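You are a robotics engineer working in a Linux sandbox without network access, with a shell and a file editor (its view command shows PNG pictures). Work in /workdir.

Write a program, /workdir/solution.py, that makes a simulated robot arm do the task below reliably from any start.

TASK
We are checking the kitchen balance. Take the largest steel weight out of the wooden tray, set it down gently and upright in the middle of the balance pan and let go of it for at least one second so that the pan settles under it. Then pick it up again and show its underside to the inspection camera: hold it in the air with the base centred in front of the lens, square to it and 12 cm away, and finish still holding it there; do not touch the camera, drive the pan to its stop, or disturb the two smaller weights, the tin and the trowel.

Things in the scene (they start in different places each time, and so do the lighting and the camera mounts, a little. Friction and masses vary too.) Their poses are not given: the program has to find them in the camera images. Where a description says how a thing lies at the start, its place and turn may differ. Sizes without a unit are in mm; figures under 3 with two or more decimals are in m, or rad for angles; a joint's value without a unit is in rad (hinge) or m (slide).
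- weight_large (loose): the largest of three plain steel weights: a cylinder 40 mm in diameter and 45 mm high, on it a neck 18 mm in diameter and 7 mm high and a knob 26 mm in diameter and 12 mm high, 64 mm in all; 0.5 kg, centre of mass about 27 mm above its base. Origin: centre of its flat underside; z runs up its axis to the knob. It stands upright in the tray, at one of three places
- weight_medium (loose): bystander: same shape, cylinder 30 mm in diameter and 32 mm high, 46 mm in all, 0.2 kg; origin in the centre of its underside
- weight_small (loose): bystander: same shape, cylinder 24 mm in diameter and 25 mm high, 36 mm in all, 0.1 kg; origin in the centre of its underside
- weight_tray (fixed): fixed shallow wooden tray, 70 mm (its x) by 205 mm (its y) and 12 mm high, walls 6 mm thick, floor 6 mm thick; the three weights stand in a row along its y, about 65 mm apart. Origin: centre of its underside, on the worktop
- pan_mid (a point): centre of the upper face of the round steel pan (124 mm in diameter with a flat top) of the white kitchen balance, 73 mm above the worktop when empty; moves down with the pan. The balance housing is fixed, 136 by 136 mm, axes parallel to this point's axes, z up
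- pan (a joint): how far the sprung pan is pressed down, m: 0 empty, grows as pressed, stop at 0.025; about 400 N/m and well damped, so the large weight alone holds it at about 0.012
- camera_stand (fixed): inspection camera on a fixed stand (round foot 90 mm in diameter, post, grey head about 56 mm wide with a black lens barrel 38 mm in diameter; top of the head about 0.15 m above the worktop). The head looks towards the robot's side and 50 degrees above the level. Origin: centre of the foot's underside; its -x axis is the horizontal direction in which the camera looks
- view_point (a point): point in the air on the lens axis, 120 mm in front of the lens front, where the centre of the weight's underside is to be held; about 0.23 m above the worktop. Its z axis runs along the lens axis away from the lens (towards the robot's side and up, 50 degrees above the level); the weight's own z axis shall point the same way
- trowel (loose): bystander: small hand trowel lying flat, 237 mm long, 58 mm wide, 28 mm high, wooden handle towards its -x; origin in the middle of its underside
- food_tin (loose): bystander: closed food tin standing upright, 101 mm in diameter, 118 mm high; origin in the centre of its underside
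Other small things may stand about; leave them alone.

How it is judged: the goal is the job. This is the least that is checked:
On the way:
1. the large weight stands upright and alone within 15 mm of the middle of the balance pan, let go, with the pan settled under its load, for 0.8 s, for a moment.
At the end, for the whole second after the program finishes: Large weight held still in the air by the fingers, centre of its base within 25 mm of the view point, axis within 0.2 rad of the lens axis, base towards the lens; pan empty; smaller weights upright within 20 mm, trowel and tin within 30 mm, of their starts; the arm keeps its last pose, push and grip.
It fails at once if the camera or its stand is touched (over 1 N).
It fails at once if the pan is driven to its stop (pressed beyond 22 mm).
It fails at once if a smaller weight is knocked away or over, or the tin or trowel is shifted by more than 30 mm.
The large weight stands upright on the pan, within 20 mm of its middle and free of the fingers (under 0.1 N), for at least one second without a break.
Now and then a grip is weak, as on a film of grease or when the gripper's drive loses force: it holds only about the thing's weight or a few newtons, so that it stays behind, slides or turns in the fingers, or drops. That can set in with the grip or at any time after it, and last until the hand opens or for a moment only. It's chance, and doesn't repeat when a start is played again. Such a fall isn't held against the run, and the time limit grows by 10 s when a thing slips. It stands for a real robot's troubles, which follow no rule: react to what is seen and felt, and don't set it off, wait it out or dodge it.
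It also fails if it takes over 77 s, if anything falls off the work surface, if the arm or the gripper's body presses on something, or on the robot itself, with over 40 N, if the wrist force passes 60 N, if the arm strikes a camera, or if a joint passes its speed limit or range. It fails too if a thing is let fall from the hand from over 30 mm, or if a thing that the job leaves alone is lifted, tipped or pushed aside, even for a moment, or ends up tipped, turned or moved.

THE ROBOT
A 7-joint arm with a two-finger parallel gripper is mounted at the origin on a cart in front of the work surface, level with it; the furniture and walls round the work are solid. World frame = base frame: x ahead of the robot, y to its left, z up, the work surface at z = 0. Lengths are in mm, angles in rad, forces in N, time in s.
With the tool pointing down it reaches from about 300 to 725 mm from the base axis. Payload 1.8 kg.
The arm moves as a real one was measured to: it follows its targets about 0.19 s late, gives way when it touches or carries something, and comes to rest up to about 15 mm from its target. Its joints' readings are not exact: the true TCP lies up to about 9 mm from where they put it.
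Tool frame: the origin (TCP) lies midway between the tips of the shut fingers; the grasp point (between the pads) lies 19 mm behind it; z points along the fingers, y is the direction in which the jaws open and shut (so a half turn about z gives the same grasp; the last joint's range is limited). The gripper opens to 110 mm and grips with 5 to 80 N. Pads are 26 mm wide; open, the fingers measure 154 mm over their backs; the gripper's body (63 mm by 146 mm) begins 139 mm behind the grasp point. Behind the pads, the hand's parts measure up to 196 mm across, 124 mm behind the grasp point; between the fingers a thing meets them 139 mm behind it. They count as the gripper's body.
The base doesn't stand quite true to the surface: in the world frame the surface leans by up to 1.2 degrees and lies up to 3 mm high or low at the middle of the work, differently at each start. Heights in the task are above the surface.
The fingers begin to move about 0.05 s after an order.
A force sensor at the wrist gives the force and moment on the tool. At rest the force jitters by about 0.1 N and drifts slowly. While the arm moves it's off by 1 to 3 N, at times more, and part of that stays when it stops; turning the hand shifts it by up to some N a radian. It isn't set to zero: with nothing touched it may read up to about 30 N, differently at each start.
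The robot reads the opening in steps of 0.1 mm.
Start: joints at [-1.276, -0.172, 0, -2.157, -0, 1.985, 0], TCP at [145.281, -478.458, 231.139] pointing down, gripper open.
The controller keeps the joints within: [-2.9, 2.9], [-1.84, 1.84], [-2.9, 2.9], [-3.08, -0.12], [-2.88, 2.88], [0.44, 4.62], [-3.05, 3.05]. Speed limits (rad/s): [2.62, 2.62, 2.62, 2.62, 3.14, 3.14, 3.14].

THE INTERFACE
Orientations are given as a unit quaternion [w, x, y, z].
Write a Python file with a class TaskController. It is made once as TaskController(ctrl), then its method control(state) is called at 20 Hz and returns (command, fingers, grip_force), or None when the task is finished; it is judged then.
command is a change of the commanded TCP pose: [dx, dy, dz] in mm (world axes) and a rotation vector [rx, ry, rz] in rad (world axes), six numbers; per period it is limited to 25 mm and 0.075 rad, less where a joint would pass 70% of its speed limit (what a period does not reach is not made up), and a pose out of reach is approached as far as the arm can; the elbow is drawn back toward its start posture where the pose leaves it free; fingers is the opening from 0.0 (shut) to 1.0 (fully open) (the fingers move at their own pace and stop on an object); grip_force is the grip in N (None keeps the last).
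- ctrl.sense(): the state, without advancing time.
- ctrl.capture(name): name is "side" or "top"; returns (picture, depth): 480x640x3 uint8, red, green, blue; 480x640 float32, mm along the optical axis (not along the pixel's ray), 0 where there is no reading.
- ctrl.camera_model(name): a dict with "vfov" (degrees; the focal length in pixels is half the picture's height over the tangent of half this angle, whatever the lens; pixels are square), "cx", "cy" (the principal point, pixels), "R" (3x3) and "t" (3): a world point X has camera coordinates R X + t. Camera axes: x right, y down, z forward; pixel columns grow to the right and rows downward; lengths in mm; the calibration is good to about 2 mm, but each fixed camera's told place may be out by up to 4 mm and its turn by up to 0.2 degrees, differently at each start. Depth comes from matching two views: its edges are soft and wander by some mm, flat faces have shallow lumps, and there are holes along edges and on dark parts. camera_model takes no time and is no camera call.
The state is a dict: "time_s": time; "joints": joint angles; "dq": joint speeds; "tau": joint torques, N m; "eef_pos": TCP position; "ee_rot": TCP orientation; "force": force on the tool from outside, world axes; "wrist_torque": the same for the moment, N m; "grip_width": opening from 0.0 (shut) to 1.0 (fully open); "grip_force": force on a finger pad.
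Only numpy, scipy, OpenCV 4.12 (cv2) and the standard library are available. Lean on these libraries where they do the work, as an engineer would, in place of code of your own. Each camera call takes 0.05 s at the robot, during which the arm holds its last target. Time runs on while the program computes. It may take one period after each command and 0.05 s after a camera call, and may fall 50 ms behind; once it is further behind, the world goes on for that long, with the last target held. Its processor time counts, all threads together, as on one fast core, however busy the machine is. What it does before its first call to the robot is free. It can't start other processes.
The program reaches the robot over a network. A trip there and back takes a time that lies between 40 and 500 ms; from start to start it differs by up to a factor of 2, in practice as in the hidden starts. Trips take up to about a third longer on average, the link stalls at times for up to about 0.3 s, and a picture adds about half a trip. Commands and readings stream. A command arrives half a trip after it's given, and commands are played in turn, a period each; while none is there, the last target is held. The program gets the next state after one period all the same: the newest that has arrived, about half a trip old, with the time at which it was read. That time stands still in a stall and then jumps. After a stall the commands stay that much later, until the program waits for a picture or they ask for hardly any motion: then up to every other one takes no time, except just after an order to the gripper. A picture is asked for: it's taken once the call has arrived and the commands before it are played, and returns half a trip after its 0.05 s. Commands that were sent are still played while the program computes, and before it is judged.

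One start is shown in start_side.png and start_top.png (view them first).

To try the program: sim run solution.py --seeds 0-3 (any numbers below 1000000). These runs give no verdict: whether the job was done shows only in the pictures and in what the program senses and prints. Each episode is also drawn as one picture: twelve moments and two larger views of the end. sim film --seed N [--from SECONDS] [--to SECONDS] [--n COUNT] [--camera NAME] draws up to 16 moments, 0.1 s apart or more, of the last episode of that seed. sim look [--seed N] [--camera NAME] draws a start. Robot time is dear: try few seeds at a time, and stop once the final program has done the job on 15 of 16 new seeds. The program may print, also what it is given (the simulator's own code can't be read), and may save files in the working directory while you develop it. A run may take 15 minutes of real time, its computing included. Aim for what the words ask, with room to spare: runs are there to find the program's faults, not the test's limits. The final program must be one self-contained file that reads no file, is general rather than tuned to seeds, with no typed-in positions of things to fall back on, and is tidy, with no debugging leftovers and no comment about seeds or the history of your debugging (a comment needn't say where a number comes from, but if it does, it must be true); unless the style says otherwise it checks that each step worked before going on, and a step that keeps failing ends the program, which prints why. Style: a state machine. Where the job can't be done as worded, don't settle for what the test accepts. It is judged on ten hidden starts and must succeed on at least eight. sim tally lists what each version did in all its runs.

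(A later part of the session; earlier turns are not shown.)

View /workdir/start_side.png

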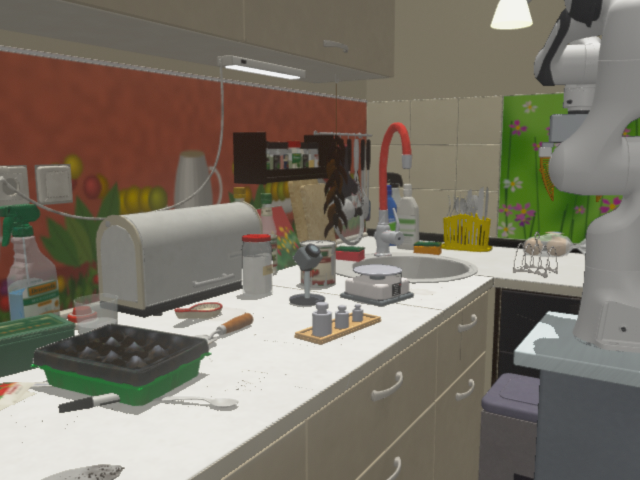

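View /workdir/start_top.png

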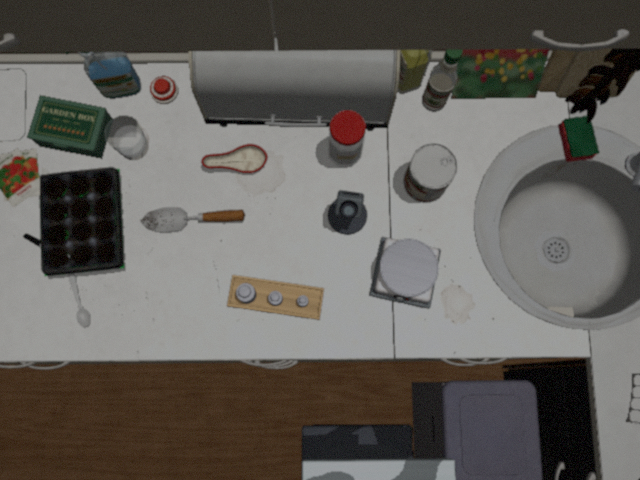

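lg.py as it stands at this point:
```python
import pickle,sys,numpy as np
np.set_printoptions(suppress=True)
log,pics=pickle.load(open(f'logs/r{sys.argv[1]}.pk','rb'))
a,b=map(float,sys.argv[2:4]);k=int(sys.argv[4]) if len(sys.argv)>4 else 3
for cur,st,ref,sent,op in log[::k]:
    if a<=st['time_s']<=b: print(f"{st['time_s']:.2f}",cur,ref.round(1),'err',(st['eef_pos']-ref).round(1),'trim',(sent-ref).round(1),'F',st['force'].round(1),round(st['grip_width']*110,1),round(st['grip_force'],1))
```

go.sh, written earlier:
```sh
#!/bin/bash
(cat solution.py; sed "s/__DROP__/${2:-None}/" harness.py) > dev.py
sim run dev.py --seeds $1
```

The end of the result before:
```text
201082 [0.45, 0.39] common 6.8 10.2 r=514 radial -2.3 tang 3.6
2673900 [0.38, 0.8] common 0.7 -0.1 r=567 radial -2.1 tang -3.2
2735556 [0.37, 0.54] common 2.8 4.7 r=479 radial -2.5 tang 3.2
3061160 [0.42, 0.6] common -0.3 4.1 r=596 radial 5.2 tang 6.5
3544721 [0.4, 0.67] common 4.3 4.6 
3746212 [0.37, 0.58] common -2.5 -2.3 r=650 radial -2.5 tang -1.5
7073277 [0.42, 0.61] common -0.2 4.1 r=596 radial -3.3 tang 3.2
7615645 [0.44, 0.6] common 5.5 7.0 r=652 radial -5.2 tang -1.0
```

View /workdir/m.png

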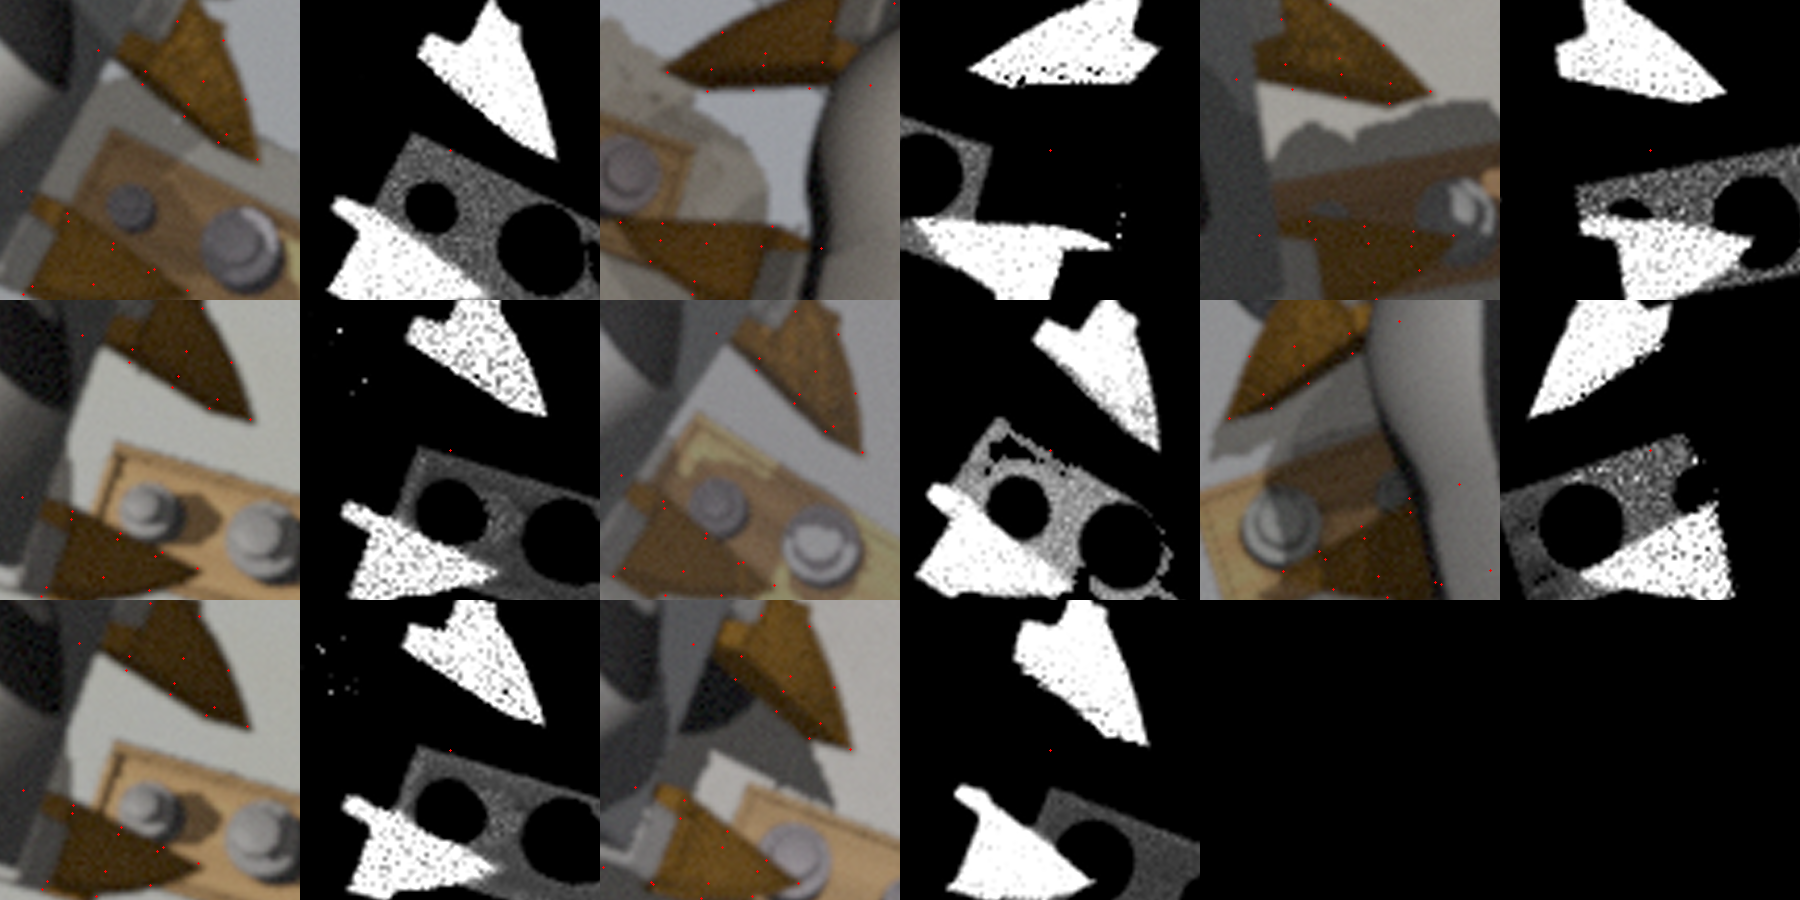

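```bash
cd /workdir; ./go.sh 6 "('lift',2,16,44)" | grep -v "hold "; ./go.sh 8 "('carry',28,8,48)"| grep -v "hold "; ./go.sh 9-10 "('show',45,8,48)"| grep -v "hold "
```

```text
seed 6: ran (36.36 s, 0.9 s of it while the program computed)
  peaks (forces smoothed over 0.04 s; joint_speed as a share of its limit): {'wrist_N': 6.02, 'joint_speed': 0.48}
  printed:
       forced weak grip 10.4833
     11.7 s  LIFT: the fingers have closed to 24 mm
     14.2 s  the weight has moved in the fingers by 10 mm and 0.00 rad
     23.7 s  weighed: 2.0 mm from the middle, pan down by 10.8 mm
     34.9 s  showing the base: 1.8 mm from the view point, 0.03 rad off the axis
    6922858 delay 0.38 survey@0.0 calibrate@0.8 grasp@5.2 lift@10.5 recover@11.7 lift@12.4 carry@14.2 set_down@17.5 release@20.1 locate@21.9 grasp@23.7 lift@29.2 show@30.8 inspect@34.5
       low grip force (10.8, 'lift') (11.7, 'recover') 19
seed 6 drawn, picture: /workdir/pics/film_22_6.png
1 run
seed 8: ran (62.32 s, 1.43 s of it while the program computed)
  peaks (forces smoothed over 0.04 s; joint_speed as a share of its limit): {'wrist_N': 5.9, 'joint_speed': 0.65}
  printed:
     12.1 s  LIFT: the fingers have closed to 22 mm
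       forced weak grip 26.025
     26.8 s  CARRY: the fingers have closed to 28 mm
     47.8 s  weighed: 3.6 mm from the middle, pan down by 12.6 mm
     60.4 s  the weight has moved in the fingers by 8 mm and 0.00 rad
     60.9 s  showing the base: 5.3 mm from the view point, 0.03 rad off the axis
    1028080 delay 0.37 survey@0.0 calibrate@0.8 grasp@5.4 lift@11.0 recover@12.1 release@12.7 locate@14.4 grasp@16.4 lift@22.5 carry@24.5 recover@26.8 release@27.4 locate@29.2 grasp@31.3 lift@37.0 carry@39.2 set_down@41.3 release@44.0 locate@45.7 grasp@47.8 lift@53.8 show@55.5 inspect@59.9 inspect@60.5
       low grip force (10.9917, 'lift') (54.6917, 'lift') 73
seed 8 drawn, picture: /workdir/pics/film_23_8.png
1 run
seed 9: ran (67.33 s, 1.57 s of it while the program computed)
  peaks (forces smoothed over 0.04 s; joint_speed as a share of its limit): {'wrist_N': 5.84, 'joint_speed': 0.55}
  printed:
     10.4 s  LIFT: the fingers have closed to 21 mm
     33.4 s  weighed: 6.3 mm from the middle, pan down by 11.8 mm
       forced weak grip 44.525
     45.3 s  SHOW: the fingers have closed to 22 mm
     65.9 s  showing the base: 4.7 mm from the view point, 0.03 rad off the axis
    4788105 delay 0.41 survey@0.0 calibrate@1.0 grasp@4.0 lift@9.3 recover@10.4 release@11.1 locate@12.8 grasp@14.8 lift@20.4 carry@22.6 set_down@26.6 release@29.7 locate@31.4 grasp@33.4 lift@40.4 show@42.1 recover@45.3 release@45.6 locate@47.4 grasp@49.5 lift@58.4 show@61.1 inspect@65.4
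       low grip force (9.35, 'lift') (45.55, 'recover') 52
seed 10: stopped at 77.00 s: out of time (77.0 s, 1.61 s of it while the program computed)
  peaks (forces smoothed over 0.04 s; joint_speed as a share of its limit): {'wrist_N': 8.13, 'joint_speed': 0.66}
  printed:
     30.0 s  weighed: 3.8 mm from the middle, pan down by 11.5 mm
       forced weak grip 43.8
     44.5 s  SHOW: the fingers have closed to 28 mm
     64.6 s  the weight has moved in the fingers by 9 mm and 0.00 rad
seed 9 drawn, picture: /workdir/pics/film_25_9.png
seed 10 drawn, picture: /workdir/pics/film_25_10.png
2 run
```

```bash
cd /workdir; python3 lg.py 1028080 10.5 13 1; python3 lg.py 1028080 53.3 55.6 1;  python3 lg.py 4788105 9 11 1; python3 rp.py 1028080 4788105 >/dev/null
```

View /workdir/m.png

View /workdir/pics/film_25_10.png

View /workdir/pics/film_25_9.png

```text
10.50 grasp [593.2 385.1  20.8] err [ 0.  -0.2  2.6] trim [ 2.4 -0.8 -0. ] F [3.3 3.2 9.4] 72.0 0.0
10.54 grasp [593.2 385.1  20.8] err [ 0.  -0.3  2.6] trim [ 2.4 -0.8 -0. ] F [3.2 3.3 9.6] 71.4 0.0
10.58 grasp [593.2 385.1  20.8] err [ 0.  -0.3  2.6] trim [ 2.4 -0.8 -0. ] F [3.2 3.  9.5] 65.3 0.0
10.64 grasp [593.2 385.1  20.8] err [ 0.  -0.3  2.6] trim [ 2.4 -0.8 -0. ] F [3.3 2.9 9.6] 53.4 0.0
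10.69 grasp [593.2 385.1  20.8] err [ 0.4 -0.4  2.6] trim [ 2.4 -0.8 -0. ] F [5.2 3.  8.4] 42.0 1.2
10.73 grasp [593.2 385.1  20.8] err [ 0.8 -0.4  2.7] trim [ 2.4 -0.8 -0. ] F [4.5 3.  8.9] 37.1 44.8
10.80 grasp [593.2 385.1  20.8] err [ 0.9 -0.3  2.7] trim [ 2.4 -0.8 -0. ] F [ 3.   2.7 10.9] 37.2 44.8
10.84 grasp [593.2 385.1  20.8] err [ 0.9 -0.4  2.7] trim [ 2.4 -0.8 -0. ] F [ 2.8  2.7 10.7] 37.2 44.8
10.88 grasp [593.2 385.1  20.8] err [ 0.9 -0.3  2.7] trim [ 2.4 -0.8 -0. ] F [ 3.1  2.4 11.5] 36.1 46.0
10.93 grasp [593.2 385.1  20.8] err [ 1.1 -0.4  2.7] trim [ 2.4 -0.8 -0. ] F [ 2.7  3.  11.3] 36.3 34.6
10.99 lift [594.3 384.7  14.6] err [0. 0. 9.] trim [ 1.3 -0.4  6.3] F [ 3.3  2.6 11.3] 36.4 33.0
11.02 lift [594.3 384.7  14.7] err [-0.  -0.   8.9] trim [ 1.3 -0.4  6.3] F [ 3.1  3.  11.3] 36.4 32.9
11.02 lift [594.3 384.7  15.1] err [-0.  -0.   8.4] trim [ 1.3 -0.4  6.3] F [ 3.1  3.  11.3] 36.4 32.9
11.02 lift [594.3 384.7  16.2] err [-0.  -0.   7.3] trim [ 1.3 -0.4  6.3] F [ 3.1  3.  11.3] 36.4 32.9
11.02 lift [594.3 384.7  18.3] err [-0.  -0.   5.2] trim [ 1.2 -0.4  6.4] F [ 3.1  3.  11.3] 36.4 32.9
11.25 lift [594.3 384.7  21.4] err [0.  0.  2.1] trim [ 1.2 -0.4  6.6] F [ 3.1  2.7 11.3] 36.4 32.9
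11.29 lift [594.3 384.7  25.5] err [ 0.  -0.  -1.9] trim [ 1.1 -0.3  6.7] F [ 3.   2.7 11.2] 36.4 32.9
11.33 lift [594.3 384.7  30.2] err [ 0.  -0.  -6.6] trim [ 1.  -0.3  6.9] F [ 3.1  2.8 11.3] 36.4 32.9
11.39 lift [594.3 384.7  35.2] err [ -0.   -0.  -11.7] trim [ 0.9 -0.3  7.1] F [ 3.1  2.8 11.2] 36.4 32.9
11.44 lift [594.3 384.7  40.4] err [  0.   -0.  -16.9] trim [ 0.8 -0.3  7.2] F [ 3.   2.7 11.2] 36.4 32.9
11.47 lift [594.3 384.7  45.6] err [  0.  -0. -22.] trim [ 0.8 -0.2  7.4] F [ 2.9  2.7 11.2] 36.4 32.9
11.54 lift [594.3 384.7  50.8] err [  0.    0.  -27.2] trim [ 0.7 -0.2  7.5] F [ 3.2  2.8 10.5] 36.4 32.9
11.59 lift [594.3 384.7  55.9] err [  0.1   0.  -32.3] trim [ 0.6 -0.2  7.7] F [3.2 2.9 9.4] 36.4 32.9
11.63 lift [594.3 384.7  61.1] err [  0.1   0.  -37.3] trim [ 0.6 -0.2  7.8] F [3.4 3.  8.2] 36.4 32.9
11.69 lift [594.3 384.7  66.3] err [  0.3   0.  -42.1] trim [ 0.5 -0.2  7.9] F [3.4 2.8 6.6] 36.4 32.9
11.74 lift [594.3 384.7  71.4] err [  0.7   0.1 -46.5] trim [ 0.5 -0.2  8. ] F [2.7 2.8 6.4] 36.3 32.9
11.79 lift [594.3 384.7  76.6] err [  1.2   0.5 -50.3] trim [ 0.5 -0.1  8.1] F [2.6 2.6 6.4] 36.3 32.9
11.83 lift [594.3 384.7  81.8] err [  1.9   0.9 -53.5] trim [ 0.4 -0.1  8.1] F [2.4 2.6 6.1] 36.2 32.9
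11.89 lift [594.3 384.7  87. ] err [  3.1   1.7 -54.7] trim [ 0.4 -0.1  8.2] F [3.1 2.8 6.3] 35.9 32.9
11.95 lift [594.3 384.7  92.1] err [  3.9   2.2 -54.7] trim [ 0.3 -0.1  8.3] F [3.2 2.9 6.4] 35.4 32.9
11.99 lift [594.3 384.7  97.3] err [  4.2   2.4 -55.5] trim [ 0.3 -0.1  8.4] F [3.  3.4 6.2] 34.8 32.8
12.04 lift [594.3 384.7 102.4] err [  4.4   2.5 -54.7] trim [ 0.3 -0.1  8.4] F [3.2 3.1 6.4] 33.3 32.8
12.09 recover [594.3 384.7 102.4] err [  5.6   2.5 -48.2] trim [ 0.3 -0.1  8.4] F [-2.5  4.3 18.8] 22.4 15.0
12.13 recover [594.3 384.7 102.4] err [  6.2   2.9 -41.8] trim [ 0.3 -0.1  8.4] F [2.9 3.5 7.2] 19.5 32.6
12.20 recover [594.3 384.7 102.4] err [  6.2   2.7 -32.8] trim [ 0.3 -0.1  8.4] F [2.1 3.7 8. ] 17.5 32.7
12.25 recover [594.3 384.7 102.4] err [  5.9   2.6 -26.5] trim [ 0.3 -0.1  8.4] F [3.  2.6 9.5] 7.4 0.0
12.28 recover [594.3 384.7 102.4] err [  6.1   2.7 -22.1] trim [ 0.3 -0.1  8.4] F [ 3.   3.3 10.1] 3.6 0.0
12.33 recover [594.3 384.7 102.4] err [  6.5   2.9 -15.7] trim [ 0.3 -0.1  8.4] F [ 2.9  4.1 10. ] 1.2 0.0
12.39 recover [594.3 384.7 102.4] err [ 6.7  3.  -8.5] trim [ 0.3 -0.1  8.4] F [3.7 2.8 9.6] 0.4 0.0
12.44 recover [594.3 384.7 102.4] err [ 6.7  3.  -2.7] trim [ 0.3 -0.1  8.4] F [ 3.3  3.  10.2] 0.4 0.0
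12.49 recover [594.3 384.7 102.4] err [6.9 3.1 2.3] trim [ 0.3 -0.1  8.4] F [ 3.9  3.1 10.4] 0.4 0.0
12.54 recover [594.3 384.7 102.4] err [7.1 3.2 5.9] trim [ 0.3 -0.1  8.4] F [ 3.3  3.4 10.3] 0.4 0.0
12.59 recover [594.3 384.7 102.4] err [7.2 3.3 8.1] trim [ 0.3 -0.1  8.4] F [ 3.5  3.  10.4] 0.4 0.0
12.64 recover [594.3 384.7 102.4] err [7.2 3.3 9.1] trim [ 0.3 -0.1  8.4] F [ 3.1  3.2 10.1] 0.4 0.0
12.68 recover [594.3 384.7 102.4] err [7.2 3.3 9.2] trim [ 0.3 -0.1  8.4] F [3.1 3.2 9.3] 0.4 0.0
12.74 release [594.3 384.7 102.4] err [6.9 3.1 9.1] trim [ 0.3 -0.1  8.4] F [3.3 3.2 9.3] 0.4 0.0
12.78 release [594.3 384.7 102.4] err [6.8 3.1 9. ] trim [ 0.3 -0.1  8.4] F [3.4 3.2 9.3] 0.4 0.0
12.84 release [594.3 384.7 102.4] err [6.7 3.  9. ] trim [ 0.3 -0.1  8.4] F [3.2 3.2 9.5] 0.4 0.0
12.89 release [594.3 384.7 102.4] err [6.7 3.  9. ] trim [ 0.3 -0.1  8.4] F [3.2 3.2 9.3] 0.4 0.0
12.94 release [594.3 384.7 102.4] err [6.7 3.  9. ] trim [ 0.3 -0.1  8.4] F [3.3 3.4 9.6] 3.4 0.0
12.99 release [594.3 384.7 102.4] err [6.7 3.  9. ] trim [ 0.3 -0.1  8.4] F [3.3 3.1 9.2] 12.2 0.0
53.31 grasp [519.6  52.2  74.9] err [-0.2 -0.5  2. ] trim [ 1.9  2.2 -0. ] F [0.6 4.  9.4] 72.0 0.0
53.34 grasp [519.6  52.2  74.9] err [-0.2 -0.5  2. ] trim [ 1.9  2.2 -0. ] F [0.6 4.  9.5] 72.0 0.0
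53.40 grasp [519.6  52.2  74.9] err [-0.2 -0.5  2. ] trim [ 1.9  2.2 -0. ] F [0.6 4.1 9.5] 72.0 0.0
53.45 grasp [519.6  52.2  74.9] err [-0.2 -0.5  2. ] trim [ 1.9  2.2 -0. ] F [0.6 4.2 9.5] 72.0 0.0
53.50 grasp [519.6  52.2  74.9] err [-0.2 -0.5  2. ] trim [ 1.9  2.2 -0. ] F [0.8 4.1 9.5] 72.0 0.0
53.55 grasp [519.6  52.2  74.9] err [-0.2 -0.4  2. ] trim [ 1.9  2.2 -0. ] F [0.8 4.2 9.4] 65.3 0.0
53.60 grasp [519.6  52.2  74.9] err [-0.2 -0.4  2. ] trim [ 1.9  2.2 -0. ] F [0.7 4.2 9.6] 55.2 0.0
53.63 grasp [519.6  52.2  74.9] err [-0.2 -0.4  2. ] trim [ 1.9  2.2 -0. ] F [0.6 4.1 9.5] 47.1 0.0
53.71 grasp [519.6  52.2  74.9] err [-0.1 -0.2  1.9] trim [ 1.9  2.2 -0. ] F [0.6 4.5 9.8] 35.9 45.0
53.75 grasp [519.6  52.2  74.9] err [-0.1 -0.2  1.9] trim [ 1.9  2.2 -0. ] F [0.4 3.8 9.7] 35.9 45.0
53.79 lift [519.5  52.   67.8] err [0. 0. 9.] trim [1.9 2.4 7.1] F [0.4 4.2 9.6] 35.9 45.0
53.84 lift [519.5  52.   67.9] err [-0.   0.   8.9] trim [1.9 2.4 7.1] F [0.5 4.1 9.6] 36.0 41.6
53.89 lift [519.5  52.   68.3] err [-0.   0.   8.5] trim [1.9 2.4 7.1] F [0.4 3.9 9.5] 36.3 35.6
53.95 lift [519.5  52.   69.4] err [0.  0.  7.5] trim [1.9 2.3 7.1] F [0.4 3.9 9.7] 36.4 34.9
54.00 lift [519.5  52.   71.2] err [0.  0.  5.6] trim [1.8 2.3 7.2] F [0.2 4.  9.6] 36.4 34.8
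54.06 lift [519.5  52.   74. ] err [ 0.  -0.   2.8] trim [1.7 2.1 7.3] F [0.4 4.  9.6] 36.4 34.8
54.11 lift [519.5  52.   77.7] err [ 0.   0.  -0.9] trim [1.6 2.  7.4] F [0.5 4.  9.9] 36.4 34.8
54.16 lift [519.5  52.   82. ] err [-0.   0.  -5.2] trim [1.5 1.9 7.5] F [0.4 4.2 9.6] 36.4 34.8
54.20 lift [519.5  52.   86.6] err [-0.   0.  -9.8] trim [1.4 1.7 7.6] F [0.7 3.9 9.7] 36.4 34.8
54.25 lift [519.5  52.   91.3] err [ -0.    0.  -14.5] trim [1.3 1.6 7.7] F [0.4 3.9 9.6] 36.4 34.8
54.30 lift [519.5  52.   96. ] err [ -0.    0.  -19.2] trim [1.2 1.5 7.8] F [0.6 4.  9.6] 36.4 34.8
54.35 lift [519.5  52.  100.6] err [ -0.    0.  -23.8] trim [1.1 1.4 7.9] F [0.5 3.7 9.8] 36.4 34.8
54.40 lift [519.5  52.  104.9] err [ -0.    0.  -28.1] trim [1.  1.3 8. ] F [0.4 3.9 9.6] 36.4 34.8
54.44 lift [519.5  52.  108.6] err [  0.    0.  -31.7] trim [1.  1.2 8.1] F [0.  4.2 9.5] 36.4 34.8
54.49 lift [519.5  52.  111.4] err [  0.2   0.  -34.3] trim [0.9 1.1 8.1] F [-0.4  4.   8.7] 36.4 34.8
54.55 lift [519.5  52.  113.3] err [  0.9   0.2 -35.3] trim [0.9 1.1 8.1] F [-0.6  3.9  7.5] 36.4 34.8
54.59 lift [519.5  52.  114.3] err [  1.5   0.4 -35.2] trim [0.9 1.1 8.1] F [0.1 3.9 7. ] 36.4 34.8
54.65 lift [519.5  52.  114.7] err [  1.9   0.6 -33.3] trim [0.9 1.1 8.1] F [0.3 4.  6. ] 36.4 34.8
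54.69 lift [519.5  52.  114.8] err [  2.    0.7 -31. ] trim [0.9 1.1 8.2] F [0.1 3.9 5.7] 36.3 34.8
54.73 lift [519.5  52.  114.8] err [  2.    0.8 -28.3] trim [0.9 1.1 8.2] F [0.6 4.4 4.4] 35.8 45.1
54.80 lift [519.5  52.  114.8] err [  1.7   0.9 -23.6] trim [0.9 1.1 8.2] F [0.5 4.5 4.3] 35.7 45.0
54.85 lift [519.5  52.  114.8] err [  1.6   1.1 -20. ] trim [0.9 1.1 8.2] F [-0.   4.7  4.4] 35.7 45.0
54.88 lift [519.5  52.  114.8] err [  1.6   1.2 -17.5] trim [0.9 1.1 8.2] F [0.2 4.4 5.2] 35.7 45.0
54.95 lift [519.5  52.  114.8] err [  1.9   1.5 -12.8] trim [0.9 1.1 8.2] F [0.2 4.4 5. ] 35.7 45.0
55.00 lift [519.5  52.  114.8] err [ 2.2  1.7 -9.7] trim [0.9 1.1 8.2] F [0.5 4.2 5.4] 35.7 45.0
55.04 lift [519.5  52.  114.8] err [ 2.6  1.8 -7.7] trim [0.9 1.1 8.2] F [0.7 4.2 5.4] 35.7 45.0
55.11 lift [519.5  52.  114.8] err [ 3.   1.9 -5.5] trim [0.9 1.1 8.2] F [0.7 4.2 5.2] 35.7 45.0
55.16 lift [519.5  52.  114.8] err [ 3.1  2.  -4.7] trim [0.9 1.1 8.2] F [0.6 4.1 5.2] 35.7 45.0
55.21 lift [519.5  52.  114.8] err [ 3.1  1.9 -4.5] trim [0.9 1.1 8.2] F [0.4 4.3 4.9] 35.7 45.0
55.24 show [519.5  52.  114.8] err [ 3.   1.9 -4.6] trim [0.9 1.1 8.2] F [0.6 4.3 4.2] 35.7 45.0
9.06 grasp [ 459.1 -114.3   20.8] err [-0.6  0.   0.9] trim [ 0.7 -3.   0. ] F [-6.1 -4.1 -8.6] 51.5 0.0
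9.11 grasp [ 459.1 -114.3   20.8] err [ 0.4 -0.2  1. ] trim [ 0.7 -3.   0. ] F [-5.6 -4.4 -8.4] 39.9 0.1
9.15 grasp [ 459.1 -114.3   20.8] err [ 0.4 -0.2  1. ] trim [ 0.7 -3.   0. ] F [-6.5 -3.9 -6.5] 37.1 45.0
9.20 grasp [ 459.1 -114.3   20.8] err [ 0.4 -0.2  1. ] trim [ 0.7 -3.   0. ] F [-6.6 -4.1 -5.3] 37.1 45.0
9.25 grasp [ 459.1 -114.3   20.8] err [ 0.4 -0.2  1. ] trim [ 0.7 -3.   0. ] F [-6.8 -4.1 -5.3] 37.1 45.0
9.30 lift [ 459.4 -114.5   12.8] err [0. 0. 9.] trim [ 0.3 -2.8  8. ] F [-6.8 -4.2 -4.9] 37.1 45.0
9.35 lift [ 459.4 -114.5   12.9] err [ 0.  -0.   8.9] trim [ 0.3 -2.8  8. ] F [-6.1 -4.  -7.6] 37.2 22.5
9.39 lift [ 459.4 -114.5   13.4] err [ 0.  -0.   8.5] trim [ 0.3 -2.8  8. ] F [-5.9 -4.2 -7.6] 37.3 20.1
9.46 lift [ 459.4 -114.5   14.5] err [ 0.  -0.   7.3] trim [ 0.3 -2.7  8. ] F [-6.2 -4.1 -7.3] 37.4 19.7
9.49 lift [ 459.4 -114.5   16.5] err [ 0.  -0.   5.3] trim [ 0.3 -2.6  8.1] F [-6.2 -3.9 -7.3] 37.4 19.6
9.52 lift [ 459.4 -114.5   19.6] err [ 0.1 -0.   2.2] trim [ 0.3 -2.5  8.1] F [-6.3 -4.1 -7. ] 37.4 19.6
9.61 lift [ 459.4 -114.5   23.7] err [ 0.  -0.  -1.9] trim [ 0.3 -2.3  8.2] F [-6.2 -4.  -6.9] 37.4 19.6
9.66 lift [ 459.4 -114.5   28.3] err [ 0.1 -0.  -6.5] trim [ 0.2 -2.1  8.2] F [-6.2 -4.1 -6.9] 37.4 19.6
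9.71 lift [ 459.4 -114.5   33.4] err [  0.   -0.  -11.6] trim [ 0.2 -2.   8.3] F [-6.1 -4.1 -6.8] 37.4 19.6
9.72 lift [ 459.4 -114.5   38.5] err [  0.   -0.  -16.7] trim [ 0.2 -1.8  8.4] F [-6.2 -4.  -6.9] 37.4 19.6
9.81 lift [ 459.4 -114.5   43.7] err [  0.   -0.  -21.9] trim [ 0.2 -1.6  8.4] F [-6.  -4.1 -6.9] 37.4 19.6
9.86 lift [ 459.4 -114.5   48.8] err [  0.1  -0.  -27. ] trim [ 0.2 -1.5  8.5] F [-6.  -4.3 -8.5] 37.4 19.6
9.90 lift [ 459.4 -114.5   54. ] err [  0.1  -0.1 -32. ] trim [ 0.2 -1.4  8.5] F [-6.1 -4.2 -9.8] 37.4 19.6
9.96 lift [ 459.4 -114.5   59.1] err [  0.4  -0.2 -36.8] trim [ 0.1 -1.3  8.5] F [ -6.8  -4.1 -10.5] 37.4 19.6
9.99 lift [ 459.4 -114.5   64.3] err [  0.7  -0.3 -41.4] trim [ 0.1 -1.1  8.6] F [ -6.6  -4.2 -10.7] 37.3 19.6
10.06 lift [ 459.4 -114.5   69.4] err [  1.5  -0.7 -44.5] trim [ 0.1 -1.   8.6] F [ -6.8  -4.2 -10.7] 37.3 19.6
10.09 lift [ 459.4 -114.5   74.5] err [  1.7  -0.8 -47.9] trim [ 0.1 -1.   8.7] F [ -7.1  -4.4 -11. ] 37.2 19.6
10.12 lift [ 459.4 -114.5   79.7] err [  1.8  -1.  -51.4] trim [ 0.1 -0.9  8.7] F [ -6.9  -4.5 -10.9] 37.1 19.6
10.20 lift [ 459.4 -114.5   84.8] err [  1.9  -1.4 -49.5] trim [ 0.1 -0.8  8.7] F [ -6.7  -4.2 -10.5] 36.8 19.6
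10.25 lift [ 459.4 -114.5   90. ] err [  2.   -1.7 -49.4] trim [ 0.1 -0.7  8.7] F [ -6.5  -4.1 -10.8] 36.3 19.6
10.31 lift [ 459.4 -114.5   95. ] err [  2.2  -2.1 -47.7] trim [ 0.1 -0.7  8.8] F [ -6.2  -4.8 -10.4] 35.3 19.6
10.36 lift [ 459.4 -114.5   99.7] err [  2.4  -2.5 -46.4] trim [ 0.1 -0.6  8.8] F [ -6.3  -4.5 -10.5] 33.1 19.5
10.41 recover [ 459.4 -114.5   99.7] err [  2.8  -2.9 -40.2] trim [ 0.1 -0.6  8.8] F [ -5.7  -4.1 -10.4] 21.1 19.1
10.46 recover [ 459.4 -114.5   99.7] err [  3.   -3.2 -34. ] trim [ 0.1 -0.6  8.8] F [ -6.3  -4.2 -10.1] 21.0 19.4
10.50 recover [ 459.4 -114.5   99.7] err [  3.1  -3.4 -29.2] trim [ 0.1 -0.6  8.8] F [ -6.7  -4.5 -10.2] 19.5 19.6
10.55 recover [ 459.4 -114.5   99.7] err [  3.5  -3.7 -23.3] trim [ 0.1 -0.6  8.8] F [-6.2 -4.4 -8.5] 9.8 0.1
10.60 recover [ 459.4 -114.5   99.7] err [  4.2  -4.  -17.2] trim [ 0.1 -0.6  8.8] F [-6.  -4.3 -8.7] 3.4 0.0
10.63 recover [ 459.4 -114.5   99.7] err [  4.6  -4.3 -13.2] trim [ 0.1 -0.6  8.8] F [-5.8 -4.6 -9. ] 1.7 0.0
10.67 recover [ 459.4 -114.5   99.7] err [ 4.9 -4.4 -9.3] trim [ 0.1 -0.6  8.8] F [-5.9 -4.7 -9.2] 0.8 0.0
10.73 recover [ 459.4 -114.5   99.7] err [ 5.6 -4.8 -2.2] trim [ 0.1 -0.6  8.8] F [-5.6 -4.6 -7.8] 0.4 0.0
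10.80 recover [ 459.4 -114.5   99.7] err [ 6.3 -5.1  2.8] trim [ 0.1 -0.6  8.8] F [-5.8 -4.4 -7.9] 0.4 0.0
10.82 recover [ 459.4 -114.5   99.7] err [ 6.4 -5.2  4. ] trim [ 0.1 -0.6  8.8] F [-5.8 -4.2 -7.7] 0.4 0.0
10.90 recover [ 459.4 -114.5   99.7] err [ 6.5 -5.2  6. ] trim [ 0.1 -0.6  8.8] F [-5.9 -4.4 -8.1] 0.4 0.0
10.95 recover [ 459.4 -114.5   99.7] err [ 6.4 -5.2  6.2] trim [ 0.1 -0.6  8.8] F [-6.  -4.5 -8.2] 0.4 0.0
11.00 recover [ 459.4 -114.5   99.7] err [ 6.3 -5.1  6.1] trim [ 0.1 -0.6  8.8] F [-5.9 -4.4 -8.4] 0.4 0.0
```

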